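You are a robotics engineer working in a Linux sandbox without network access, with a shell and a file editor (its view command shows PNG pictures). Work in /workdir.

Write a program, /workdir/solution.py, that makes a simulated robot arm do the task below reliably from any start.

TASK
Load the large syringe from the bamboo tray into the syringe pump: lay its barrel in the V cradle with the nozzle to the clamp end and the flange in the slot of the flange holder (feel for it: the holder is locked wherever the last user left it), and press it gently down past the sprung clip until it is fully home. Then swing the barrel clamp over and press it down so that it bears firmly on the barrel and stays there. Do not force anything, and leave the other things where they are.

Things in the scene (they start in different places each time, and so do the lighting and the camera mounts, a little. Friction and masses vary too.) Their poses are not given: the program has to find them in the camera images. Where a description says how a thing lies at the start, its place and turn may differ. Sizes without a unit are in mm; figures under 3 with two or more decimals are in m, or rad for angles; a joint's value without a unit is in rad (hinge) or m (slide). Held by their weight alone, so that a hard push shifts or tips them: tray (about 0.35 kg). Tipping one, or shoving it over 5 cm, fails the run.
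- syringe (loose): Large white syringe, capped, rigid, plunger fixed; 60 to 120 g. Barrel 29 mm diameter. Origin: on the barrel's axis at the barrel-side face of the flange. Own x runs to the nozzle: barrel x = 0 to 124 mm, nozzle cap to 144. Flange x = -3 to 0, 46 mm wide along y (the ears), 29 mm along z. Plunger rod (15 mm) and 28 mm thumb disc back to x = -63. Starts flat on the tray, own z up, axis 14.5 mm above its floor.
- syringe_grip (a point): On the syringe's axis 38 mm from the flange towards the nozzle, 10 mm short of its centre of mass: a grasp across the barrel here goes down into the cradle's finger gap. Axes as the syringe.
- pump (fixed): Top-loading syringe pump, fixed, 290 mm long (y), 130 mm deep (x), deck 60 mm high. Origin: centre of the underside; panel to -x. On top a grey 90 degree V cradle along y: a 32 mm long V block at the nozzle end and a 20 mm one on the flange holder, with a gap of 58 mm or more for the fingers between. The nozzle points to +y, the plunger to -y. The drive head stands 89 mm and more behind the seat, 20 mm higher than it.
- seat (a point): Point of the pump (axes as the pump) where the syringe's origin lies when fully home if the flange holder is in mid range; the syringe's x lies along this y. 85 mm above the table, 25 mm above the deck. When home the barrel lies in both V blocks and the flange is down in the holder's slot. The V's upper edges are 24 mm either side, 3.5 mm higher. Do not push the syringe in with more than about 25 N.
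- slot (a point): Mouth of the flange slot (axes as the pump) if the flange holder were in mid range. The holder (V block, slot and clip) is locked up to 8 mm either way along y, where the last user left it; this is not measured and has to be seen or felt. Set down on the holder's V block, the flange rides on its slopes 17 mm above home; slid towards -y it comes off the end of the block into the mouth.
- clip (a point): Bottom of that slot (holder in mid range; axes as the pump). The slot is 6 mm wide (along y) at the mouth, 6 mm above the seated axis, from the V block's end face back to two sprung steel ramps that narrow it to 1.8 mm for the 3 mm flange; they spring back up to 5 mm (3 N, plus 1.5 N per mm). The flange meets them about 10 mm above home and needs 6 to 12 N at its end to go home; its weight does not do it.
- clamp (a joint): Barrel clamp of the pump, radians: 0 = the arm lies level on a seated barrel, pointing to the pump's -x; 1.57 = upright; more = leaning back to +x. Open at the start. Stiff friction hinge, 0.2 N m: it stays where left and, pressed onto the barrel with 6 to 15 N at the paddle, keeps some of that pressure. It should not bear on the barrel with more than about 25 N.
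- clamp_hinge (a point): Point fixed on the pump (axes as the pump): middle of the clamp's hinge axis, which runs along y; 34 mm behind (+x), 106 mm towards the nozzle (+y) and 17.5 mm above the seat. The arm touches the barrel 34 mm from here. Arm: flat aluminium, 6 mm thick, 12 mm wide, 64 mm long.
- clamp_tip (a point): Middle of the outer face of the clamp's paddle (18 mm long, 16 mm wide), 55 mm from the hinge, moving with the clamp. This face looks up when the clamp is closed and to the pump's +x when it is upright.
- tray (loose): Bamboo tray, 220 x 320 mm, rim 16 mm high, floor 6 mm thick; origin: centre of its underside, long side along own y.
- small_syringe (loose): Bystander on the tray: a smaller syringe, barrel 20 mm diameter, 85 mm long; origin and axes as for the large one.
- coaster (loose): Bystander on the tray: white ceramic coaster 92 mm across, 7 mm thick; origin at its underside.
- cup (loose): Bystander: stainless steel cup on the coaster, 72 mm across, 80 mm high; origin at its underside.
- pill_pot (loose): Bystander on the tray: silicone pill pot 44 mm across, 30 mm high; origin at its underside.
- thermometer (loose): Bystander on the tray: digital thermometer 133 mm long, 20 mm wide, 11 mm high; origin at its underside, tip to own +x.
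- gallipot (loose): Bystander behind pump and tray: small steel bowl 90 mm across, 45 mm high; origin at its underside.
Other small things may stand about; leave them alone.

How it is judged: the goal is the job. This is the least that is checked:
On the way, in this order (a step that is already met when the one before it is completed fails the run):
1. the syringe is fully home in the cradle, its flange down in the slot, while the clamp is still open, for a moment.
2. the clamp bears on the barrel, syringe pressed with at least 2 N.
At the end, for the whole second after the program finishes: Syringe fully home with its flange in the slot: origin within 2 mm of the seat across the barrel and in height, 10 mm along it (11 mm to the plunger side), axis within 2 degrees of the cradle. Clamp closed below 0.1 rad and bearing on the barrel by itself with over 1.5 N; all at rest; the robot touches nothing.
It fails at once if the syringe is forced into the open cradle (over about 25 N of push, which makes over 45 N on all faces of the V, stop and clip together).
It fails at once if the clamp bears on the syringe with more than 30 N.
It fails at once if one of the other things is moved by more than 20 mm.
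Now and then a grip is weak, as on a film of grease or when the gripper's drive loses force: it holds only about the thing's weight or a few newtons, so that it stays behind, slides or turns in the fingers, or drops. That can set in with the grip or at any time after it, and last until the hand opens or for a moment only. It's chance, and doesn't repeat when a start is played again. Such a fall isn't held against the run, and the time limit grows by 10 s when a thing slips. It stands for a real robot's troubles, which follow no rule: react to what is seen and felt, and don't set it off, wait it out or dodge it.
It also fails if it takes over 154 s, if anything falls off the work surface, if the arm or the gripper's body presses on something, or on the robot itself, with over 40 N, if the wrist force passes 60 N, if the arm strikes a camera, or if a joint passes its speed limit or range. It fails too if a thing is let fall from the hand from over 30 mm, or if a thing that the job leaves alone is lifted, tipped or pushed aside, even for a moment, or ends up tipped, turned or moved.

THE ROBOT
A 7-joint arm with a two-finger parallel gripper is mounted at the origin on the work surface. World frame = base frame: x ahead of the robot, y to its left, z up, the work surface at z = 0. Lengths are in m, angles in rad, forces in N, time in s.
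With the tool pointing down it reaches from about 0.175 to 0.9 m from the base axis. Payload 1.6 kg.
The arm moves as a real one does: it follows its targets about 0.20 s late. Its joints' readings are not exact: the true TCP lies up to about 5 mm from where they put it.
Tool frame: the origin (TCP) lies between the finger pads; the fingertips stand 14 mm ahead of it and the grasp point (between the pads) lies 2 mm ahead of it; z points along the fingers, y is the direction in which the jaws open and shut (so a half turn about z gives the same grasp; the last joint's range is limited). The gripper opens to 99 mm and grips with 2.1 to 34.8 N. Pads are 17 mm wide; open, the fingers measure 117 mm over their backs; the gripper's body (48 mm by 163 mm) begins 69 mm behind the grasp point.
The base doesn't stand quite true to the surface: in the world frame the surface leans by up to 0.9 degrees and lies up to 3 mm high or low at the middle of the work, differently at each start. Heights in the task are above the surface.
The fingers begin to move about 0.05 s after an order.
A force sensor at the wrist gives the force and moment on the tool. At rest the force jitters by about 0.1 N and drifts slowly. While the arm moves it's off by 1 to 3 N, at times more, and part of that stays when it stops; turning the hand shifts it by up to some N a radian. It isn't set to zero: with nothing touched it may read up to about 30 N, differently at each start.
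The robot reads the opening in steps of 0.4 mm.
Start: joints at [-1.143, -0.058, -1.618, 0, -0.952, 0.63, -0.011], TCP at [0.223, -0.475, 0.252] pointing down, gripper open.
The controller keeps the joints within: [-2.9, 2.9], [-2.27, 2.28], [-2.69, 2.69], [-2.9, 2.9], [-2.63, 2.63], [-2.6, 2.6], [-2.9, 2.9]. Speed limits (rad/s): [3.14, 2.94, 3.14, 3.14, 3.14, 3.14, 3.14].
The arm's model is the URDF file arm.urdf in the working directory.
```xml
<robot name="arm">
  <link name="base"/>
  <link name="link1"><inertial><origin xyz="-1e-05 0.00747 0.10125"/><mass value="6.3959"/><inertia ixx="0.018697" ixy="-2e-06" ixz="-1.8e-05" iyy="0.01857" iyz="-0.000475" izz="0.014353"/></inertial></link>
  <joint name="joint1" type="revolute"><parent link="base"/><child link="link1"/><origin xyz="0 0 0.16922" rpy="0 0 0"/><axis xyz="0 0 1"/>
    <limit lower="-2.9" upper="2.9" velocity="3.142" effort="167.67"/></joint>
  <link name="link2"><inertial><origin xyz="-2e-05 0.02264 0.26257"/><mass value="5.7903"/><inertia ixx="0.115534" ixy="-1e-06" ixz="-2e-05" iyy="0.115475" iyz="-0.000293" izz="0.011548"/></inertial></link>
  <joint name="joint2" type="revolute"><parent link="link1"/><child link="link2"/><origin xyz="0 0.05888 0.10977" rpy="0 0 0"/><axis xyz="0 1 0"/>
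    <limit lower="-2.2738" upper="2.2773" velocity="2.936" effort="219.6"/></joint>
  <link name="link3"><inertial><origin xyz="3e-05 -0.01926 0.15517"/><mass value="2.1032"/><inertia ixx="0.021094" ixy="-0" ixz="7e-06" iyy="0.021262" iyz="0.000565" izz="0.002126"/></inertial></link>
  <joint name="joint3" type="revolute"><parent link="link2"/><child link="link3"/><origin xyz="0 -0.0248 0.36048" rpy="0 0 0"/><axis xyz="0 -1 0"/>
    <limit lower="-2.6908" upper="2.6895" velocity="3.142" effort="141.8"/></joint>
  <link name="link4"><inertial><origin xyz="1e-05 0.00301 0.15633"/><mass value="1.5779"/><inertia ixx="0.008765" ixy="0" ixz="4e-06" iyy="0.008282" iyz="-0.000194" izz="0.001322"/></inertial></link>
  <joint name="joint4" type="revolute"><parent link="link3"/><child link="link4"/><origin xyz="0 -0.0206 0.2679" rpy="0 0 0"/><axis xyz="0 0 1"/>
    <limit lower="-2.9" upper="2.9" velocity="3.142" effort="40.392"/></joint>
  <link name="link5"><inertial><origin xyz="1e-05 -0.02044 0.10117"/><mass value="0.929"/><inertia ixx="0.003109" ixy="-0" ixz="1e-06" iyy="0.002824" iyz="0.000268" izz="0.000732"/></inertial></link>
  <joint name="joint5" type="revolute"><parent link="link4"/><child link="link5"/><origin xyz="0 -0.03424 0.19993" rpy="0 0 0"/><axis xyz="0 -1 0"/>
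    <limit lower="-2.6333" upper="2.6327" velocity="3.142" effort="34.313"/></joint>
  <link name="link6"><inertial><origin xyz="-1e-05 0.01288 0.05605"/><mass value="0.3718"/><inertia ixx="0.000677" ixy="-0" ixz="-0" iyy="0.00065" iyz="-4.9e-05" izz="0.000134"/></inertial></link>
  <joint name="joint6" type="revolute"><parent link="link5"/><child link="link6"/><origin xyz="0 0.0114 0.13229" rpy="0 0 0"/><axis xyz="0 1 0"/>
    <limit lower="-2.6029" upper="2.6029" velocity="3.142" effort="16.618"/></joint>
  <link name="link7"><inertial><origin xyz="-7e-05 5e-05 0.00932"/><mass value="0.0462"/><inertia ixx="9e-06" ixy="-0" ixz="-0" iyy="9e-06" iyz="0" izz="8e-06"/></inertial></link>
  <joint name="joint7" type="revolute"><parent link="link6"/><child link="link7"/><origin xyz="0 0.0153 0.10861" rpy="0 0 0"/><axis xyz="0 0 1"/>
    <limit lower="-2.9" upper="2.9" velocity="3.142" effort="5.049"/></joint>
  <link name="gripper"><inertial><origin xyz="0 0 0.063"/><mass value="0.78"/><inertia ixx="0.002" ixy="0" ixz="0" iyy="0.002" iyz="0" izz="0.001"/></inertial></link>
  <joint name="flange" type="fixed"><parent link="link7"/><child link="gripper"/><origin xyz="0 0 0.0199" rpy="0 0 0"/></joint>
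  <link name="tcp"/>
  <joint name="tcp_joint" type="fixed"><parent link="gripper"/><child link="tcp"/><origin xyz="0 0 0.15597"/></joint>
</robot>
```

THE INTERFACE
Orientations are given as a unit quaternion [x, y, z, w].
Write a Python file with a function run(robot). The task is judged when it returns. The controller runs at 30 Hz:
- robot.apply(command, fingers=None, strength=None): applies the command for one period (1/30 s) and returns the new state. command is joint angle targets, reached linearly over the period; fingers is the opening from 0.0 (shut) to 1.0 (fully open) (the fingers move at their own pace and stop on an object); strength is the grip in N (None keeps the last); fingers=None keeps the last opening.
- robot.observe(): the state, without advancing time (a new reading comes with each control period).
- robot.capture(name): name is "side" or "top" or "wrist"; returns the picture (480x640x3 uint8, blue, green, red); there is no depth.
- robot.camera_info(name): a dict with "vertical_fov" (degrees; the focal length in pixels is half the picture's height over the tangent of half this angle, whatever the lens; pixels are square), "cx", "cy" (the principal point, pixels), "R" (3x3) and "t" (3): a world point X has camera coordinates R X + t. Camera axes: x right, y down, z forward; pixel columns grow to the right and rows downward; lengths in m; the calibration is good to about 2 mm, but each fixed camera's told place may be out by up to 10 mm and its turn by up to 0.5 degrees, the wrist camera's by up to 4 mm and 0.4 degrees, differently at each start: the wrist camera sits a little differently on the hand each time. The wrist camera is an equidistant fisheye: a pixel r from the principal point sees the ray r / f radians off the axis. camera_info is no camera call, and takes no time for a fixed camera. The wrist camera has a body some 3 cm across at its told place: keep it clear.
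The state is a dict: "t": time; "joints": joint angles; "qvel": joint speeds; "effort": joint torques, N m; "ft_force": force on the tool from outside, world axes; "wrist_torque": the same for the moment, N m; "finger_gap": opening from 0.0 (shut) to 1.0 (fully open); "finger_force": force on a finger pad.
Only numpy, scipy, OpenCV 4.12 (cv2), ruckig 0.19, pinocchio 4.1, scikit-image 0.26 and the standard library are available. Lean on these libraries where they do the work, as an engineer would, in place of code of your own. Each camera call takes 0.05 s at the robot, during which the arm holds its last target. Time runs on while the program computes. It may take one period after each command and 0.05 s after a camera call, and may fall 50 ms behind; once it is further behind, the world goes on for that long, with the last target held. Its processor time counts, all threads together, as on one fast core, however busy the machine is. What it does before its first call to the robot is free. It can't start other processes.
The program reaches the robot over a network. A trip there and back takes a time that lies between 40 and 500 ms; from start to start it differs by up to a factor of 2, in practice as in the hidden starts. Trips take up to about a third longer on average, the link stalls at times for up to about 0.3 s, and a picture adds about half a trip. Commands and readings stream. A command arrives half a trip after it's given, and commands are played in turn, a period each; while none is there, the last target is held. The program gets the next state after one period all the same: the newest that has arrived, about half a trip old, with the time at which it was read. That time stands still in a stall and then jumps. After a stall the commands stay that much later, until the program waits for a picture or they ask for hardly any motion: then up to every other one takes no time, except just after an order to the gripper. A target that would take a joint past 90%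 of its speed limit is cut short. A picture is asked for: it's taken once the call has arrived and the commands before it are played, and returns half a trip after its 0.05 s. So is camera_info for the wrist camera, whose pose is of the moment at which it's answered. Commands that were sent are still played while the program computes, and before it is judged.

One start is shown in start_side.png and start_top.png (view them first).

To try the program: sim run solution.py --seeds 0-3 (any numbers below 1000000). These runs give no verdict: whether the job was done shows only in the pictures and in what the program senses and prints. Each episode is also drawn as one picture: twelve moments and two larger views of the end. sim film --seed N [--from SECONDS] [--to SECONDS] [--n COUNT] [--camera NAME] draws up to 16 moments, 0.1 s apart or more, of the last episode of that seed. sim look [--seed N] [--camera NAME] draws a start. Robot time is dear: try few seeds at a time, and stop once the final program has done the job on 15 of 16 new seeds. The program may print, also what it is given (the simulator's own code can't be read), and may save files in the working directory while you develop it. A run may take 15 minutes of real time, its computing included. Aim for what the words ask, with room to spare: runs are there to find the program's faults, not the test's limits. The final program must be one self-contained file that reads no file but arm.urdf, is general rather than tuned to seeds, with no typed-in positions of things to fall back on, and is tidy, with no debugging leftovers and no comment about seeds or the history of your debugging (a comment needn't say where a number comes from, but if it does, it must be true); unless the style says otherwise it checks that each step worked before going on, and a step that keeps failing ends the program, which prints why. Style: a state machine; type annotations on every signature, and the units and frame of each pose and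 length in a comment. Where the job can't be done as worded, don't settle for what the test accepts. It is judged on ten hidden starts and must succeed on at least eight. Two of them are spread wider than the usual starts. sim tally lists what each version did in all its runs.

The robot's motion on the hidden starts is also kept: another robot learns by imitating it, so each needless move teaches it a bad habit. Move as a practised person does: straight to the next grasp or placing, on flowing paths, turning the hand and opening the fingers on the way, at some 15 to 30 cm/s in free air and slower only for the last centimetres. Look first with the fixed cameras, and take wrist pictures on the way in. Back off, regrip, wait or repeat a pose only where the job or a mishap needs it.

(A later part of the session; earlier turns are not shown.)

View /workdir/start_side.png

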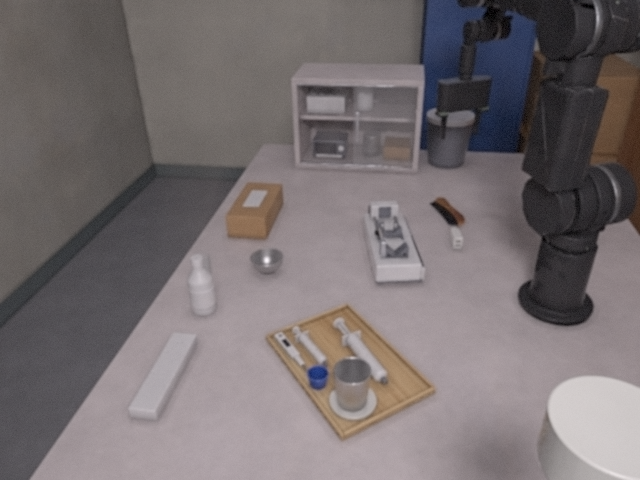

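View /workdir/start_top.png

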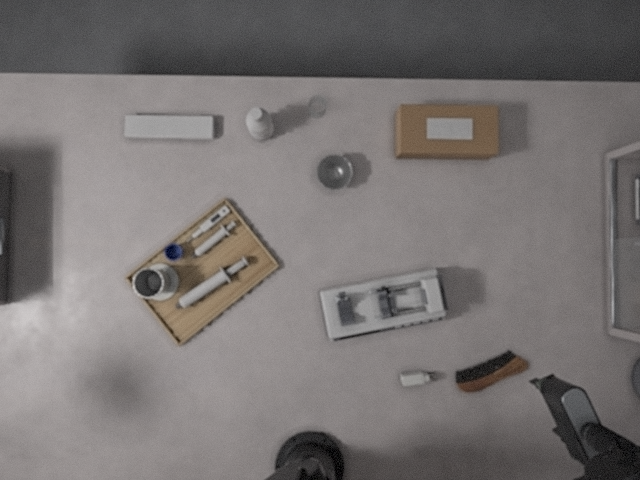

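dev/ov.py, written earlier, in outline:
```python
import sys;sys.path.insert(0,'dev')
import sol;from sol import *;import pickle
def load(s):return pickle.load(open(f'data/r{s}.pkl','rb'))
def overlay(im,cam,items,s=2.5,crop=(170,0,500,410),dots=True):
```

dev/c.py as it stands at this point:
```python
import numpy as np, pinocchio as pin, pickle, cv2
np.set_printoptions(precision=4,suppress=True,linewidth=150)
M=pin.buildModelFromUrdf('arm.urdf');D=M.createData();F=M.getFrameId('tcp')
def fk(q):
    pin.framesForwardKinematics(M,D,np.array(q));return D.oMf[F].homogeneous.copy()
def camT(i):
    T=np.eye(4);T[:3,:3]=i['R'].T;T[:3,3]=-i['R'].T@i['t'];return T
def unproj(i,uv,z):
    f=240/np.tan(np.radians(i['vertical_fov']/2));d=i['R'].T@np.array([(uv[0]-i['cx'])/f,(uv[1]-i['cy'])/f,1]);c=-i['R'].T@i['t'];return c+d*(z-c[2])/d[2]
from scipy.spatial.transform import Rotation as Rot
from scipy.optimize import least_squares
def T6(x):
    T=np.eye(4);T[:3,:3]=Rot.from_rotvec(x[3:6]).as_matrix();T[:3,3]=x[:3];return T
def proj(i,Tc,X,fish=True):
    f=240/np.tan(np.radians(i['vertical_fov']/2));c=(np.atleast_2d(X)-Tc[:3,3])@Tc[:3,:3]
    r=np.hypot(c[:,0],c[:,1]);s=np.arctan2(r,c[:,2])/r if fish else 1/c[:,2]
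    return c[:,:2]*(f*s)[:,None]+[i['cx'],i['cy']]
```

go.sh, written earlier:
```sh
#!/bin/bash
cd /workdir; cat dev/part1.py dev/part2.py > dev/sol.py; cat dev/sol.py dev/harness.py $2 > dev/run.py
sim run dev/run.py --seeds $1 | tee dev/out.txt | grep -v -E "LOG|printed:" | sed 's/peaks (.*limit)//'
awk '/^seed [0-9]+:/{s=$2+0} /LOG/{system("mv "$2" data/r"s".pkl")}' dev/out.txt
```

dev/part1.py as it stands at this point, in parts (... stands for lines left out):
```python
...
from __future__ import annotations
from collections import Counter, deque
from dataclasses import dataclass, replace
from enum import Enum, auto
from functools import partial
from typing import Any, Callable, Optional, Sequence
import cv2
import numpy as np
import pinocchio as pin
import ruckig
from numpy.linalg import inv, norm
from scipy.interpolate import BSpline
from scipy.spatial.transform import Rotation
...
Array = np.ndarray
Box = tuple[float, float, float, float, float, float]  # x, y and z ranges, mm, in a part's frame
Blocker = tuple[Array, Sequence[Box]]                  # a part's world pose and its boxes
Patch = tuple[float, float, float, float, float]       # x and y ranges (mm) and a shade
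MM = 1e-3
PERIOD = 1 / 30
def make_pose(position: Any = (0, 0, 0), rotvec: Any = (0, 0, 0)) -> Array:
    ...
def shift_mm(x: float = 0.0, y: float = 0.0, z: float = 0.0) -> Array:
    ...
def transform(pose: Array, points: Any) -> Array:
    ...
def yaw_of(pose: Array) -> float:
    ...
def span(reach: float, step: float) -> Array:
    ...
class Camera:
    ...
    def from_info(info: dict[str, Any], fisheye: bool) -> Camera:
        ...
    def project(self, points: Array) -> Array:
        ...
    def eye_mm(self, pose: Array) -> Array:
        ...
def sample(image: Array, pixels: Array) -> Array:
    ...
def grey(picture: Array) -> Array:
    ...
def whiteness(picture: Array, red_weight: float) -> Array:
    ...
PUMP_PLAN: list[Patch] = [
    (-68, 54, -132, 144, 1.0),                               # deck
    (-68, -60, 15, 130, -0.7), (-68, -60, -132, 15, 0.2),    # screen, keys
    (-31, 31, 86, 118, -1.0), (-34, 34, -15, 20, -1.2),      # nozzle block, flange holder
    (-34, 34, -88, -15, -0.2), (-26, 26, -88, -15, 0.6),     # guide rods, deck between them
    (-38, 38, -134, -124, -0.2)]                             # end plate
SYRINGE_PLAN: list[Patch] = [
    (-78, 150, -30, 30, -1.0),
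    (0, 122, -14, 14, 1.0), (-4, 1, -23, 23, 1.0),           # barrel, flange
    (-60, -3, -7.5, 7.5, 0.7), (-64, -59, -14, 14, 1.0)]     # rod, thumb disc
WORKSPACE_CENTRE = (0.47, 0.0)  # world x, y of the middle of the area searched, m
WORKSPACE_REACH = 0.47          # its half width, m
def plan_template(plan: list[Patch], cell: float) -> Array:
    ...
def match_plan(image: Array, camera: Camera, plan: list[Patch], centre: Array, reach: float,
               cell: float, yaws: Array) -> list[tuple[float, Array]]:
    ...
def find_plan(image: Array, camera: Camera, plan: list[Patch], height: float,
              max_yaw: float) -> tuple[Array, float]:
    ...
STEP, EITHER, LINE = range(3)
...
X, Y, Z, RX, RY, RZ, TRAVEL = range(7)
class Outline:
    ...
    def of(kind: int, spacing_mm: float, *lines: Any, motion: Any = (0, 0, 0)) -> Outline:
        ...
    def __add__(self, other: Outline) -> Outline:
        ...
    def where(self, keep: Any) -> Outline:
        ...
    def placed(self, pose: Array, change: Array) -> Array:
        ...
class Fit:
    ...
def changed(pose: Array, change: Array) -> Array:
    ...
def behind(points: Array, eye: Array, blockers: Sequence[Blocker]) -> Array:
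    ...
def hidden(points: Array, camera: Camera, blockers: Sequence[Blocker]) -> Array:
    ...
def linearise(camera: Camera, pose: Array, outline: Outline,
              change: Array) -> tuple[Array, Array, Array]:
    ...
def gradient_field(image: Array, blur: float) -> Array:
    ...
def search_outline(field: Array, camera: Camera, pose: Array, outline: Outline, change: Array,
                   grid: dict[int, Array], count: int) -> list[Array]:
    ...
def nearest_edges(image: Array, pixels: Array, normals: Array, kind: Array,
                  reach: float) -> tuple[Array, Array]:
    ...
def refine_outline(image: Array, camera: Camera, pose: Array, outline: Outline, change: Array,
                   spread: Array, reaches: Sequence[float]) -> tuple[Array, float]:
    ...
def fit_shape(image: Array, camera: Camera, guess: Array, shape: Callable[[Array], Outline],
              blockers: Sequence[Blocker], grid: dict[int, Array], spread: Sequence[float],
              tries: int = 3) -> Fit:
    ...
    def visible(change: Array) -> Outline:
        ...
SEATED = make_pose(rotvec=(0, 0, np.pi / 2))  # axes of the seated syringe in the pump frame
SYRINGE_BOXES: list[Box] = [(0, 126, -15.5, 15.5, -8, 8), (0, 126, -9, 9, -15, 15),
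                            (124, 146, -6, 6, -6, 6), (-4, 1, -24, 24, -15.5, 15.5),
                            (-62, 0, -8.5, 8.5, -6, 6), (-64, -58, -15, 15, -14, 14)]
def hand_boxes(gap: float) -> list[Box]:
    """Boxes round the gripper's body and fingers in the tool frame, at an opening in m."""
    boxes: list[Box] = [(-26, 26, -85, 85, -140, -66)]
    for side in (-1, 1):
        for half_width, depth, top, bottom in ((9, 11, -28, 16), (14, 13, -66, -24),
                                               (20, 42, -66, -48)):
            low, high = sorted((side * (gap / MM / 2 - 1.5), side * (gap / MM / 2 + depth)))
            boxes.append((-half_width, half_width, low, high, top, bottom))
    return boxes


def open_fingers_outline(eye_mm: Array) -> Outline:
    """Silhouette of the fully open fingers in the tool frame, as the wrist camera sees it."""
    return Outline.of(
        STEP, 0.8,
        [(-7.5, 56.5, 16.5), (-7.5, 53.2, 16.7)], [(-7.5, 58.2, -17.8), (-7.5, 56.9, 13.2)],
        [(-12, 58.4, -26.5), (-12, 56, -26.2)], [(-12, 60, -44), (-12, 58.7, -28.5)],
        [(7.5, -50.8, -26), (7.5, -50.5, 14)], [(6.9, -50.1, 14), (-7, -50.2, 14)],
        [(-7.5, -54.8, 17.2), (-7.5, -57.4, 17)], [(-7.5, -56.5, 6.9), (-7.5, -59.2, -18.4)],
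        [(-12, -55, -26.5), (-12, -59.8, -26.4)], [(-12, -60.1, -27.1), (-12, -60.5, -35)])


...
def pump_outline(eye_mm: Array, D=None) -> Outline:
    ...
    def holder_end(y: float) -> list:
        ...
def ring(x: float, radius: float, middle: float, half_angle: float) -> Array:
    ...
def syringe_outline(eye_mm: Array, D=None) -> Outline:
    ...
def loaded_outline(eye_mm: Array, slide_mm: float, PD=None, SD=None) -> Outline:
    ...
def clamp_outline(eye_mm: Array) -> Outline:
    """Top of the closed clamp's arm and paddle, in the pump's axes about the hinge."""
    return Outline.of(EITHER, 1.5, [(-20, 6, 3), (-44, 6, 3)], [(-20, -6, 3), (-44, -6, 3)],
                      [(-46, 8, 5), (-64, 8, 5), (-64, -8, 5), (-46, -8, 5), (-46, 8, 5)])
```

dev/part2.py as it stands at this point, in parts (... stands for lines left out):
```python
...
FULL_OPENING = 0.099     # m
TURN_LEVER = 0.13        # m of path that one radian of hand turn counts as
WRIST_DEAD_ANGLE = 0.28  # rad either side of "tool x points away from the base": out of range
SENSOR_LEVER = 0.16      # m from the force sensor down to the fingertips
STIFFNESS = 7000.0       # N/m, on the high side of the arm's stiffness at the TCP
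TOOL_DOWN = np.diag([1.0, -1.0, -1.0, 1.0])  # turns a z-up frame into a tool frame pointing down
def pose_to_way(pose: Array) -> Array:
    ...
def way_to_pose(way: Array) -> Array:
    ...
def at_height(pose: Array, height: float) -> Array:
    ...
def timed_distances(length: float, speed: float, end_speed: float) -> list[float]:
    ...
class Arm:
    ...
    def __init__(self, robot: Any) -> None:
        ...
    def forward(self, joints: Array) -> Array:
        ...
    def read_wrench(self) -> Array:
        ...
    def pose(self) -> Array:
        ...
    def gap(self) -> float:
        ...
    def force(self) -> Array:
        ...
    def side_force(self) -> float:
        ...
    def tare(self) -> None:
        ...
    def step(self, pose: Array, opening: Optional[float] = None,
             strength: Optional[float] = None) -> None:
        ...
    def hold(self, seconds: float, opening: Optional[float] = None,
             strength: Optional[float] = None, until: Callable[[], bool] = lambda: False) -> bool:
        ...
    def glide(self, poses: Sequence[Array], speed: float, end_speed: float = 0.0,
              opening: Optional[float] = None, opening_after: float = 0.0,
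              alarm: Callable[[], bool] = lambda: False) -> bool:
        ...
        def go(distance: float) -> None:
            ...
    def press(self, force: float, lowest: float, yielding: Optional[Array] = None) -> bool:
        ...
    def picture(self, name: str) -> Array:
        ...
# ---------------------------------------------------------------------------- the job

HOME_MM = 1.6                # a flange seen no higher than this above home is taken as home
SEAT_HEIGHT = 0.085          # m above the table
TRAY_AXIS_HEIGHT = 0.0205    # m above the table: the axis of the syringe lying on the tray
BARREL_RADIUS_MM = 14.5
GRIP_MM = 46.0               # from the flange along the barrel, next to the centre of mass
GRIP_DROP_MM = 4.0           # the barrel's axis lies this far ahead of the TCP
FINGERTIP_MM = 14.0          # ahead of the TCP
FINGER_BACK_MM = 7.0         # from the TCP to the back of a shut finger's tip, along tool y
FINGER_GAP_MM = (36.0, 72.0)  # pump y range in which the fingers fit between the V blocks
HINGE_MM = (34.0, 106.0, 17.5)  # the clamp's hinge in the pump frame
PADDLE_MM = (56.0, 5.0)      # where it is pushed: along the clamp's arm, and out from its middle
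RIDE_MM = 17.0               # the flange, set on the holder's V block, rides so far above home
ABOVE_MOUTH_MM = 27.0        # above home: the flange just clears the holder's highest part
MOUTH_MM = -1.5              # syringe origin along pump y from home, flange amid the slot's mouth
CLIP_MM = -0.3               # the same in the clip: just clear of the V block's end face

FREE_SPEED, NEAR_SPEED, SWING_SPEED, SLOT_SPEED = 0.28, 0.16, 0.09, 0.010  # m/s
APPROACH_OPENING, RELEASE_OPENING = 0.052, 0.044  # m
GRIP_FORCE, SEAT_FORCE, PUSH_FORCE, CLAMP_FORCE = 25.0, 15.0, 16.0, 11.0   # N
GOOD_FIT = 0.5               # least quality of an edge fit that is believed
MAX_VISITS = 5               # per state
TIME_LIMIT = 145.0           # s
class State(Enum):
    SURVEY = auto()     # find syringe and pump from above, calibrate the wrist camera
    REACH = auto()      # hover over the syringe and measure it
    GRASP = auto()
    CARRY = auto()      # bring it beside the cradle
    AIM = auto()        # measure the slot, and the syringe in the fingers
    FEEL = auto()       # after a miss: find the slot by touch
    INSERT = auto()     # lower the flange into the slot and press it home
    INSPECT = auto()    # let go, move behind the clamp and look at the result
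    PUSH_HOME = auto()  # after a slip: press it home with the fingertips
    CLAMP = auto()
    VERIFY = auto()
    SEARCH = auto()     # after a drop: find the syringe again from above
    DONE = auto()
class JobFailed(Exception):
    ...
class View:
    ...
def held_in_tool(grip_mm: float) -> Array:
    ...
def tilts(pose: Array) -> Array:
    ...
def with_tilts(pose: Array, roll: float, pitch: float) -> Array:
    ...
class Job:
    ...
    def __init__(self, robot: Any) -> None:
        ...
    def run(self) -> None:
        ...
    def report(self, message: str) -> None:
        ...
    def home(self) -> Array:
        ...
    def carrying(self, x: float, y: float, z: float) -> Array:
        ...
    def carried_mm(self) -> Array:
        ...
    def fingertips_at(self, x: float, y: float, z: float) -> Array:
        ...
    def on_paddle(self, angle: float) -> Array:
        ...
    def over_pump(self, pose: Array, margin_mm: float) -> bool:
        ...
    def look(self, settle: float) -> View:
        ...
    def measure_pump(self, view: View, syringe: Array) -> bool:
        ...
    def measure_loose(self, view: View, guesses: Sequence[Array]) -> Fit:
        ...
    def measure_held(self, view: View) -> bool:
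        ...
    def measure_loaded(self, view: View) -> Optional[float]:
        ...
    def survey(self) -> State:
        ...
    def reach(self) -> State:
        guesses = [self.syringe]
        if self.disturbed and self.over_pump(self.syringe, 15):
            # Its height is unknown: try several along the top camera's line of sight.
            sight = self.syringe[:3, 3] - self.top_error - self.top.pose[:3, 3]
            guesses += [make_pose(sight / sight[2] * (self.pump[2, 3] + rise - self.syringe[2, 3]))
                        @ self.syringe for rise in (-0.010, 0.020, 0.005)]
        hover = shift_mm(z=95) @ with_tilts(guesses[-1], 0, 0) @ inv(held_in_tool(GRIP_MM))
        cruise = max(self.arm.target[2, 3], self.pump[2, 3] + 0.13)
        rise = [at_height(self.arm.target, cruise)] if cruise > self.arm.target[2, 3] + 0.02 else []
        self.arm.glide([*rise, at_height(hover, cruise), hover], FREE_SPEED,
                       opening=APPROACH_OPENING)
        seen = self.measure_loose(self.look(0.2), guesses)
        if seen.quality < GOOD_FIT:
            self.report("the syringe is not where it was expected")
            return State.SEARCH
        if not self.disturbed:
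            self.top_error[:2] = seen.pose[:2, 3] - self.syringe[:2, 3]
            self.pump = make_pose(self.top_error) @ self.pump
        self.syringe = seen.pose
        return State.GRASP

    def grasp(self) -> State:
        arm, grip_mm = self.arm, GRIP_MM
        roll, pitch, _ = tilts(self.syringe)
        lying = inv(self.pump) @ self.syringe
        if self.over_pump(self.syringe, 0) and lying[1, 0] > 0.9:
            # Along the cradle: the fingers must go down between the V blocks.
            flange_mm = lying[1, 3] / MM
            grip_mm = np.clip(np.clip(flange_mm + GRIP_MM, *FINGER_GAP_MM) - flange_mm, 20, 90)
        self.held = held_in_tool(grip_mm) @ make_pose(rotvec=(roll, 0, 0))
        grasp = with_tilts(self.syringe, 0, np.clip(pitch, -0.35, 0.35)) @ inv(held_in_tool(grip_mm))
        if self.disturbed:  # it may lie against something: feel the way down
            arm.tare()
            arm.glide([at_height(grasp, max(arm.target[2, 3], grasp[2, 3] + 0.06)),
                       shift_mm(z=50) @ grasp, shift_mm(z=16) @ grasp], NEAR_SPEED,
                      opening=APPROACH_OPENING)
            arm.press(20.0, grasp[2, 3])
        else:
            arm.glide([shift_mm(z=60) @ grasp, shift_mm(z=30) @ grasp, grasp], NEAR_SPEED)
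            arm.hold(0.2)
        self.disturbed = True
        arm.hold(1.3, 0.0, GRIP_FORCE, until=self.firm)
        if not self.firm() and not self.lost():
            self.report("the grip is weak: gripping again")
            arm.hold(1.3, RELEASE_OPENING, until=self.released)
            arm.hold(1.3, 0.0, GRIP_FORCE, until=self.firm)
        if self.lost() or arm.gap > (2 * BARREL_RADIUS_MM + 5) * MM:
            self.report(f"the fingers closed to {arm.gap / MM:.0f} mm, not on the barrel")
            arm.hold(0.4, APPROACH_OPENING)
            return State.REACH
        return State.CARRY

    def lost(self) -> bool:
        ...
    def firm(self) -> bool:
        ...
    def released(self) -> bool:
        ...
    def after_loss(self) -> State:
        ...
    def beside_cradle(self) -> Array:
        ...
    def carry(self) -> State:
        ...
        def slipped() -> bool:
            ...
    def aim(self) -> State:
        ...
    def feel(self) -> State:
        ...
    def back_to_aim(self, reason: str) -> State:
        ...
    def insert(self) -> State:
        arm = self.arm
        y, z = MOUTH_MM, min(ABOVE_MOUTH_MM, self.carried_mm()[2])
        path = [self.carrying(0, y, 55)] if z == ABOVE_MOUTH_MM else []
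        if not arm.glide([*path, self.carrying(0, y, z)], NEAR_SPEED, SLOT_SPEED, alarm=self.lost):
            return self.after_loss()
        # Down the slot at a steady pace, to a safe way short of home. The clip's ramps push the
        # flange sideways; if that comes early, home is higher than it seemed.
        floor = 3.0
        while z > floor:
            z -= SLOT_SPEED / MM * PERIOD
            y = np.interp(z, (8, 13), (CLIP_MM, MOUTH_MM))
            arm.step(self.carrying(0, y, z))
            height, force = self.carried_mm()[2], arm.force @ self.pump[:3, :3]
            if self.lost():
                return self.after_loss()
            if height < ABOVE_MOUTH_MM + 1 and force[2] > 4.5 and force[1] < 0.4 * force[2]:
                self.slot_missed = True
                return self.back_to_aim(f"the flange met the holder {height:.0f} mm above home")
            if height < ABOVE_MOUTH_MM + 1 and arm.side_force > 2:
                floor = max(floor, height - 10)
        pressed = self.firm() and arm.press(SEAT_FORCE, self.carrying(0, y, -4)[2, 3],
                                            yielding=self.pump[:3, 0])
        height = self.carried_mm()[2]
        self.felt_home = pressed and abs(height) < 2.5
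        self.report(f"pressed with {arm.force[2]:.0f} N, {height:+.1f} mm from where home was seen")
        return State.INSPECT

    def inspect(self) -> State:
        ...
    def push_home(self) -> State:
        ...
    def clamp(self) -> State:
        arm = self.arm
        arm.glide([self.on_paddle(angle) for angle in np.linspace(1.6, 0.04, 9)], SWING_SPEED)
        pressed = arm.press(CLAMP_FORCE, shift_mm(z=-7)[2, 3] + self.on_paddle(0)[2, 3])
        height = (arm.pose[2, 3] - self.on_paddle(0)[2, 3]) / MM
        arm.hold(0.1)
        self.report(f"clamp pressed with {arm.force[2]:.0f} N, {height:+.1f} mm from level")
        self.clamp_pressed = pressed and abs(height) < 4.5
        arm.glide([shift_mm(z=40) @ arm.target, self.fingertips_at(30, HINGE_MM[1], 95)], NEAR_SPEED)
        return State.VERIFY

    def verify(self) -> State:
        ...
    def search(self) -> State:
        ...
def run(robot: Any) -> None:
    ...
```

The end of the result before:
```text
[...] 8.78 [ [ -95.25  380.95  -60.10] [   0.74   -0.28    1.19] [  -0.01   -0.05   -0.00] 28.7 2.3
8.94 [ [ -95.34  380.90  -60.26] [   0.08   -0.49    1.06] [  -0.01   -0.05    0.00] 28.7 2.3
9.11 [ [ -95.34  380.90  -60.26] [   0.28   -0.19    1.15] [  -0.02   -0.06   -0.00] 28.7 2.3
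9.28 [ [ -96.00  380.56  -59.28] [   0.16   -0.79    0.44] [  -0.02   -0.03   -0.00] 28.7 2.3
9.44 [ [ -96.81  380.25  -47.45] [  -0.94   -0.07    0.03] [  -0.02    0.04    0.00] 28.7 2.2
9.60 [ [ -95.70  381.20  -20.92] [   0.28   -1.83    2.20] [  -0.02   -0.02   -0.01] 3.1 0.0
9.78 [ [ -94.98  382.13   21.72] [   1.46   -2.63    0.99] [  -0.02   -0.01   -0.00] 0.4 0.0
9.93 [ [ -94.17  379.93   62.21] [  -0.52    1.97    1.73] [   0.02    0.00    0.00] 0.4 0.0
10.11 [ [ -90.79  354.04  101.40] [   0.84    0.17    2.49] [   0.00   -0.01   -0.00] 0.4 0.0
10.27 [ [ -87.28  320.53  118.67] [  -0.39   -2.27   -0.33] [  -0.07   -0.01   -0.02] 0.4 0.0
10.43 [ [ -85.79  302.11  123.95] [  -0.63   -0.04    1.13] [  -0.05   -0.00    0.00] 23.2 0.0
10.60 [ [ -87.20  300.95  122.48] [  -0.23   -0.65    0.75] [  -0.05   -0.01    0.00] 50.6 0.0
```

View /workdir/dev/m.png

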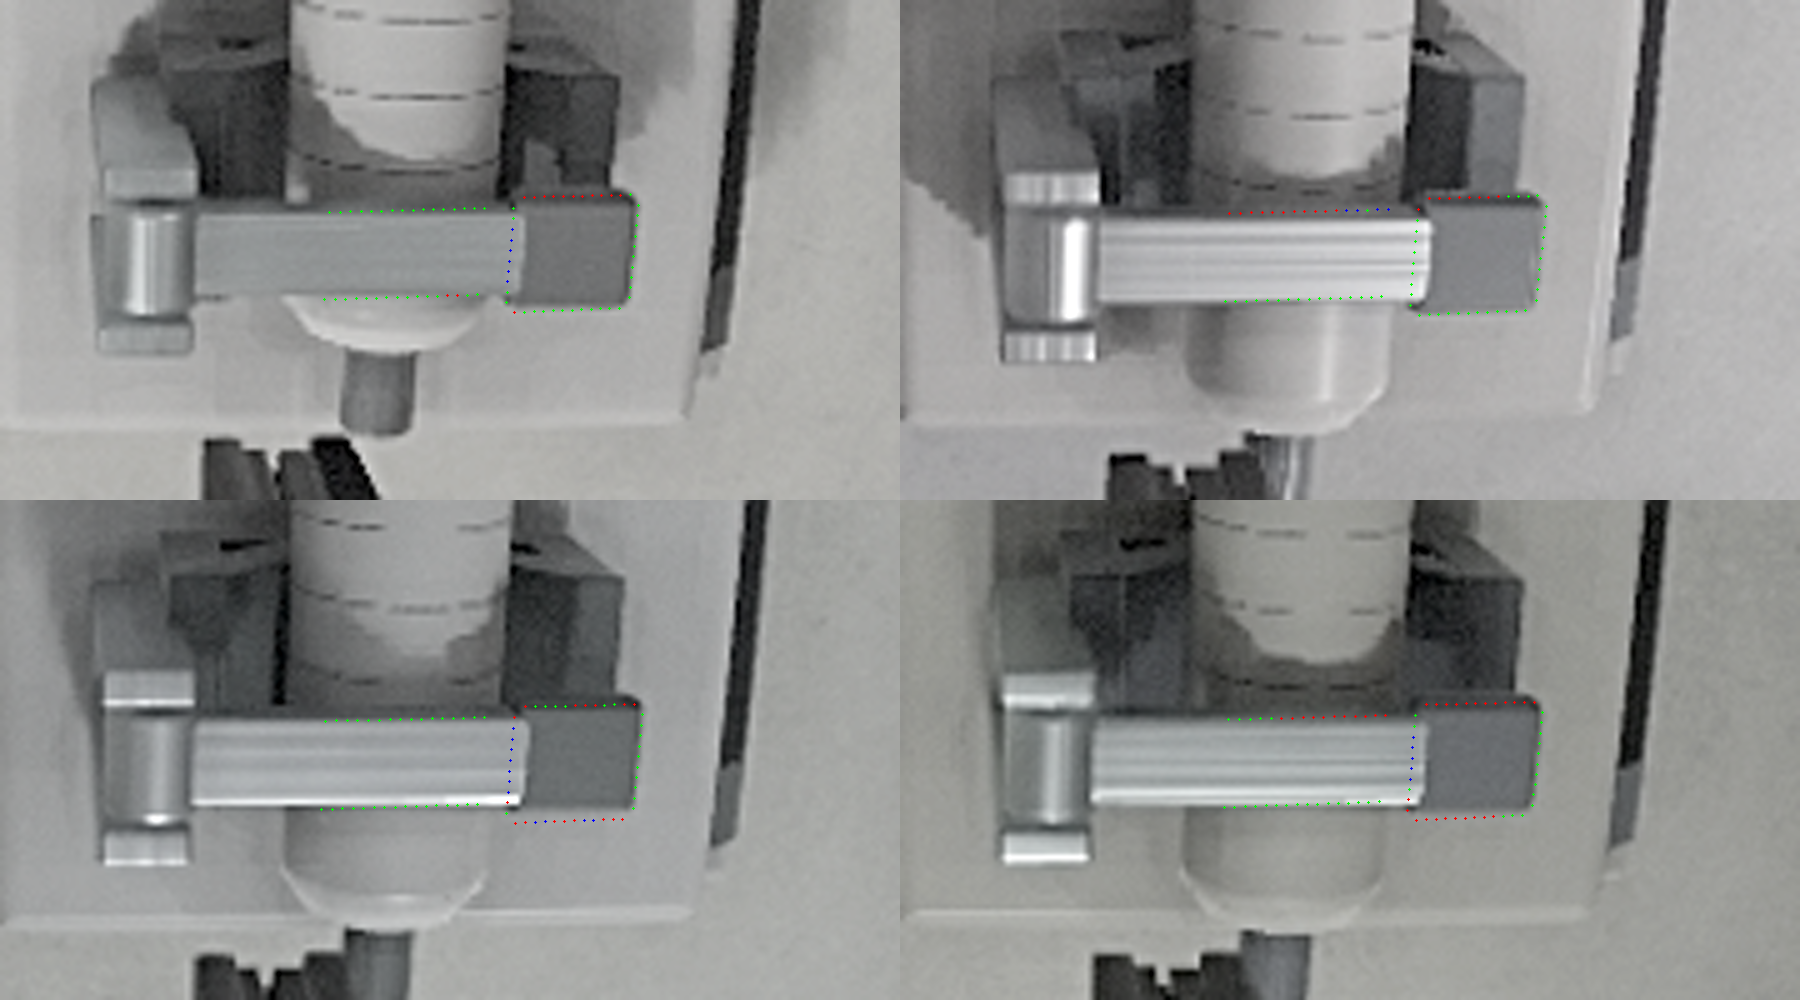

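```bash
cd /workdir; cat > dev/stat.py <<'E'
import sys;sys.path.insert(0,'dev')
from ov import *;from c import fk
np.set_printoptions(precision=1,suppress=True)
for s in sys.argv[1:]:
    d=load(s);L=d['log'];M=d['marks']+[('end',len(L))]
    print(s,' '.join('%s %.1f'%(a[0],L[b[1]-1][2]['t']-(L[a[1]-1][2]['t'] if a[1] else 0)) for a,b in zip(M,M[1:]) if b[1]))
    ins=[n for n in d['notes'] if n.get('state')=='insert']
    for (a,b),n in zip([(a,b) for a,b in zip(M,M[1:]) if a[0]=='insert'],ins):
        P=n['pump'];H=inv(P@shift_mm(y=n['slide']));S=L[a[1]:b[1]];pos=np.array([(H@fk(r['joints'])@n['held'])[:3,3]*1e3 for _,_,r in S])
        W=np.array([np.r_[r['ft_force']@P[:3,:3],r['wrist_torque']@P[:3,:3]] for _,_,r in S]);free=(pos[:,2]<27)&(pos[:,2]>21)
        if free.sum()<2:continue
        W-=W[free].mean(0);k=(pos[:,2]<4.5)&(pos[:,2]>1.5);c=np.argmax((W[:,3]>.15)&(pos[:,2]<25))
        print('   first contact h %.1f y %.1f | in clip y %.1f Fy %.1f Tx/l %.1f Fz %.1f | end'%(pos[c,2],pos[c,1],pos[k,1].mean(),W[k,1].mean(),W[k,3].mean()/.16,W[k,2].mean()),pos[-1],W[-1,:3],'Tz %.2f'%W[-1,5],'heldz %.1f'%(n['held'][2,3]*1e3))
    for a,b in zip(M,M[1:]):
        if a[0]=='push_home':
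            f=[f for f in d['fits'] if f['shape']=='loaded_outline' and d['pics'][f['pic']][3]<=a[1]][-1];print('   push tcp z',(inv(f['fit']['pose'])@fk(L[b[1]-1][2]['joints']))[:3,3]*1e3)
        if a[0]=='carry':
            g=L[a[1]-1][2]['ft_force']-L[a[1]-45][2]['ft_force'];g0=np.array([l[2]['ft_force'][2] for l in L[a[1]-14:a[1]+10]])-L[a[1]-60][2]['ft_force'][2];print('   grasp Fz',g0[::2])
E
mv dev/stat.py dev/st8.py; python dev/st8.py 5 6 7 8
```

```text
5 reach 5.5 grasp 2.9 carry 1.3 reach 1.4 grasp 8.2 carry 2.5 aim 0.3 insert 7.9 inspect 2.6 clamp 6.1 verify 0.3
   first contact h 20.5 y -1.3 | in clip y 0.1 Fy 6.6 Tx/l 7.3 Fz 1.3 | end [ 0.1 -0.   0.6] [-2.3  7.4 14.3] Tz 0.06 heldz 1.9
   grasp Fz [-0.4  0.  -0.3  0.   0.1  0.2 -0.   5.   5.9  0.6  0.5  0.4]
   grasp Fz [-0.6 -0.7 -0.5 -0.6 -0.6 -0.7 -1.2 -0.2 -0.4 -0.2 -0.1 -0.2]
6 reach 4.4 grasp 2.6 carry 3.1 aim 0.3 insert 8.6 inspect 2.4 push_home 5.2 inspect 1.9 clamp 6.5 verify 0.3
   first contact h 71.5 y 7.4 | in clip y -0.3 Fy -1.2 Tx/l -1.0 Fz 8.0 | end [ 0.  -1.  -3.1] [-1.1 -3.3  8.6] Tz -0.03 heldz 2.6
   grasp Fz [-1.3 -2.1 -1.5 -1.5 -1.  -1.1 -0.9  2.1  2.7  4.   5.3  5.4]
   push tcp z [ 0.5 19.  30.9]
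7 reach 5.9 grasp 2.9 carry 3.1 aim 0.3 insert 7.6 inspect 2.5 clamp 6.0 verify 0.3
   first contact h 19.2 y -1.3 | in clip y 0.5 Fy 5.6 Tx/l 6.3 Fz 0.9 | end [-1.   0.6  0.4] [-6.   5.2 14.2] Tz 0.10 heldz 2.5
   grasp Fz [-1.7 -1.2 -0.4 -0.2  0.1 -0.2 -0.3  4.   5.   6.7  6.7  6.8]
8 reach 4.6 grasp 2.9 carry 2.8 aim 0.3 insert 7.0 inspect 2.5 clamp 6.3 verify 0.3
   first contact h 16.5 y -1.4 | in clip y -0.3 Fy 5.2 Tx/l 5.5 Fz 1.4 | end [ 0.2 -0.1  0.9] [-2.8  3.5 14.1] Tz 0.03 heldz 3.2
   grasp Fz [-0.7  0.1 -0.6 -0.7 -0.5 -0.1 -0.   4.3  5.3  6.7  6.8  6.9]
```

```bash
cd /workdir; cat > dev/ed.py <<'E'
class F:
    def __init__(s,p):s.p=p;s.s=open(p).read()
    def rep(s,a,b):
        assert a in s.s,a
        s.s=s.s.replace(a,b);s.w()
    def between(s,a,b,new):
        i=s.s.index(a);j=s.s.index(b,i);s.s=s.s[:i]+new+s.s[j:];s.w()
    def w(s):open(s.p,'w').write(s.s)
E
python - <<'E'
import sys,re;sys.path.insert(0,'dev')
from ed import F
f=F('dev/part1.py')
a=f.s.index('def open_fingers_outline');b=f.s.index('PD=dict')
f.s=f.s[:a]+re.sub(r'\((-?[\d.]+), (-?[\d.]+), (-?[\d.]+)\)',lambda m:'(%s, %s, %g)'%(m[1],m[2],round(float(m[3])-2.4,1)),f.s[a:b])+f.s[b:]
f.between("    boxes: list[Box] = [(-26","            low, high",'''    boxes: list[Box] = [(-26, 26, -85, 85, -140, -67)]
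    for side in (-1, 1):
        for half_width, depth, top, bottom in ((9, 11, -30, 14), (14, 13, -67, -26),
                                               (20, 42, -67, -50)):
''')
f.between("    return Outline.of(EITHER, 1.5, [(-20, 6, 3)","\n\n\n",'''    return Outline.of(EITHER, 1.5, [(-20, 5.8, 3), (-62, 5.8, 3)], [(-20, -5.8, 3), (-45, -5.8, 3)],
                      [(-46, 6, 3), (-46, -6, 3)], [(-63.3, 6, 3), (-63.3, -6, 3)])''')
f=F('dev/part2.py')
f.rep("PADDLE_MM = (56.0, 5.0) ","PADDLE_MM = (56.0, 3.3) ")
f.rep("GRIP_DROP_MM = 4.0","GRIP_DROP_MM = 4.5")
f.rep("MOUTH_MM = -1.5","MOUTH_MM = -0.8");f.rep("CLIP_MM = -0.3","CLIP_MM = 0.2 ")
f.rep("floor = max(floor, height - 10)","floor = max(floor, height - 13)")
f.rep("np.linspace(1.6, 0.04, 9)","np.linspace(1.6, 0.025, 9)")
f.rep("        if self.disturbed:  # it may","        if norm(self.syringe - self.first_seen) > 0.2 or norm((self.syringe - self.first_seen)[:3, 3]) > 0.015:  # it may")
f.rep("            self.pump = make_pose(self.top_error) @ self.pump\n","            self.pump = make_pose(self.top_error) @ self.pump\n            self.first_seen = seen.pose\n")
f.rep("shift_mm(z=16) @ grasp","shift_mm(z=12) @ grasp")
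E
cat dev/part1.py dev/part2.py > dev/sol.py; python - <<'E'
import sys;sys.path.insert(0,'dev')
from ov import *
for s in (5,6,7,8):
    d=load(s);f=d['fits'][-1];r=fit_shape(grey(d['pics'][f['pic']][1]),Camera(**f['cam']),f['guess'],clamp_outline,f['bl'],f['grid'],f['spread'],2);T=inv(f['guess'])@r.pose;print(r.quality,T[:3,3]*1e3,tilts(T))
E
cat > dev/inj_drop.py <<'E'

def inject(w,c,f,st):
    car=[i for n,i in w.marks if n=='carry']
    if len(car)==1 and w.marks[-1][0] in('carry','aim'):
        k=len(w.log)-car[0];k0=25+int(abs(w.pics[0][2]['ft_force'][0])*1e4)%50
        if k0<=k<k0+6:return c,.36,st
        if k==k0+6:print('      injected at',k0);return c,0.,st
    return c,f,st
E
dev/go.sh 9-11 dev/inj_drop.py
```

```text
0.8112559903259922 [ 0.43950386 -0.88787505 -0.40373323] [ 0.00023592  0.06464134 -0.00076732]
0.5344586094046586 [0.03241688 0.23873384 0.01495807] [-0.00020392  0.02207062 -0.00052266]
0.8766519099054225 [ 0.12021947 -0.28625572 -0.15116977] [-2.13353857e-05  3.55190317e-02 -2.79511138e-04]
0.8827378761138582 [ 0.19498585 -0.16442162 -0.17837467] [-0.00024786  0.04282102 -0.00068406]
seed 9: ran (42.27 s, 1.01 s of it while the program computed)
  : {'wrist_N': 6.59, 'joint_speed': 0.35}
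          fit survey open_fingers q 0.80 [-0.5 -1.6  2. ] [ 0. -0.  0.] 0.0 0.03s
          fit reach syringe q 0.84 [-0.3 12.4 -1.8] [0.2 0.4 0.2] 0.0 0.07s
          injected at 44
     10.3 s  the syringe slipped out of the fingers
          fit reach syringe q 0.26 [ 20.2 -21.4  12.6] [ 8.  26.8 -5.8] 0.0 0.10s
     17.5 s  the syringe is not where it was expected
          fit reach syringe q 0.28 [ 17.5 -24.   16.4] [  1.1  11.1 -10.1] 0.0 0.11s
     24.1 s  the syringe is not where it was expected
          fit reach syringe q 0.29 [ 21.4 -23.4  15.4] [-2.4 26.6 -9.3] 0.0 0.12s
     30.7 s  the syringe is not where it was expected
          fit reach syringe q 0.27 [ 21.6 -23.5  14.4] [ 1.2 11.7 -8.2] 0.0 0.11s
     37.4 s  the syringe is not where it was expected
    Stopped: REACH was tried 5 times without success
          states survey reach grasp carry search reach search reach search reach search reach search
seed 10: ran (40.86 s, 1.68 s of it while the program computed)
  : {'wrist_N': 7.0, 'joint_speed': 0.62}
          fit survey open_fingers q 0.81 [2.  2.5 5.2] [-0.1  0.  -0.1] 0.0 0.03s
          fit reach syringe q 0.86 [-1.7 -2.8  0.9] [-0.1  0.  -0.1] 0.0 0.07s
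          injected at 54
      9.3 s  the syringe slipped out of the fingers
          fit reach syringe q 0.31 [ 15.9  29.1 -32.5] [ 11.6 -11.5  -8.1] 0.0 0.10s
          fit reach syringe q 0.35 [-0.7 24.6 17.1] [ 0.6 -6.6 -7.6] 0.0 0.09s
          fit reach syringe q 0.36 [-5.5 17.7  7.2] [-6.5 -7.7 -4.8] 0.0 0.09s
          fit reach syringe q 0.35 [-2.6 21.1  3.5] [ 8.3 -6.1 -5. ] 0.0 0.09s
     15.9 s  the syringe is not where it was expected
          fit reach syringe q 0.32 [ 12.6  28.6 -31.1] [14.  -9.7 -7.8] 0.0 0.11s
          fit reach syringe q 0.38 [-2.6 22.6 16.4] [10.3 -5.7 -4.8] 0.0 0.12s
          fit reach syringe q 0.37 [-5.2 22.9 -9.6] [ 5.4 -7.6 -5.5] 0.0 0.12s
          fit reach syringe q 0.38 [-4.2 21.3  1.7] [10.3 -5.7 -4.7] 0.0 0.12s
     21.9 s  the syringe is not where it was expected
          fit reach syringe q 0.25 [-13.6  19.5   8.3] [ 0.9 11.  -2.2] 0.0 0.12s
     29.3 s  the syringe is not where it was expected
          fit reach syringe q 0.31 [ 14.5  27.2 -30.2] [ 4.  -6.  -7.7] 0.0 0.11s
          fit reach syringe q 0.34 [-0.3 24.5 16.2] [ 9.  -5.5 -6.1] 0.0 0.11s
          fit reach syringe q 0.38 [-5.5 19.8  3.4] [ 7.5 -5.7 -5.8] 0.0 0.12s
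          fit reach syringe q 0.39 [-3.8 20.9 18.4] [ 6.  -5.8 -6. ] 0.0 0.09s
     36.1 s  the syringe is not where it was expected
    Stopped: REACH was tried 5 times without success
          states survey reach grasp carry search reach search reach search reach search reach search
seed 11: ran (43.89 s, 0.74 s of it while the program computed)
  : {'wrist_N': 17.84, 'joint_speed': 0.33}
          fit survey open_fingers q 0.87 [ 2.7 -1.2  4.2] [0.1 0.1 0.1] 0.0 0.04s
          fit reach syringe q 0.82 [  0.4 -11.   -4.9] [-0.1 -0.1  0.7] 0.0 0.06s
          injected at 32
      9.4 s  the syringe slipped out of the fingers
          fit reach syringe q 0.87 [ 1.3  0.  -4.9] [0.7 0.2 0.3] 0.0 0.10s
          fit aim syringe q 0.92 [-0.   0.6  2.8] [-0.7  0.2 -0.1] 0.0 0.05s
          fit aim pump q 0.91 [-7.1  2.2 -5.7] [-0.3 -0.2 -0. ] 5.3 0.16s
     32.3 s  pressed with 14 N, +1.2 mm from where home was seen
          fit inspect loaded q 0.77 [-1.3  0.8  1.1] [ 0.   0.1 -0.1] -0.2 0.07s
     35.6 s  the syringe is home, flange seen -0.2 mm high
     40.1 s  clamp pressed with 11 N, -0.3 mm from level
          fit verify loaded q 0.72 [ 0.9 -0.8 -0.2] [-0.  0.  0.] -0.2 0.07s
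          fit verify clamp q 0.73 [-0.1 -0.3 -0.1] [0.  1.1 0. ] 0.0 0.02s
     42.2 s  done: syringe home, clamp closed at 0.02 rad
          states survey reach grasp carry search reach grasp carry aim insert inspect clamp verify
seed 9 drawn, picture: /workdir/pics/film_30_9.png
seed 10 drawn, picture: /workdir/pics/film_30_10.png
seed 11 drawn, picture: /workdir/pics/film_30_11.png
3 run
```

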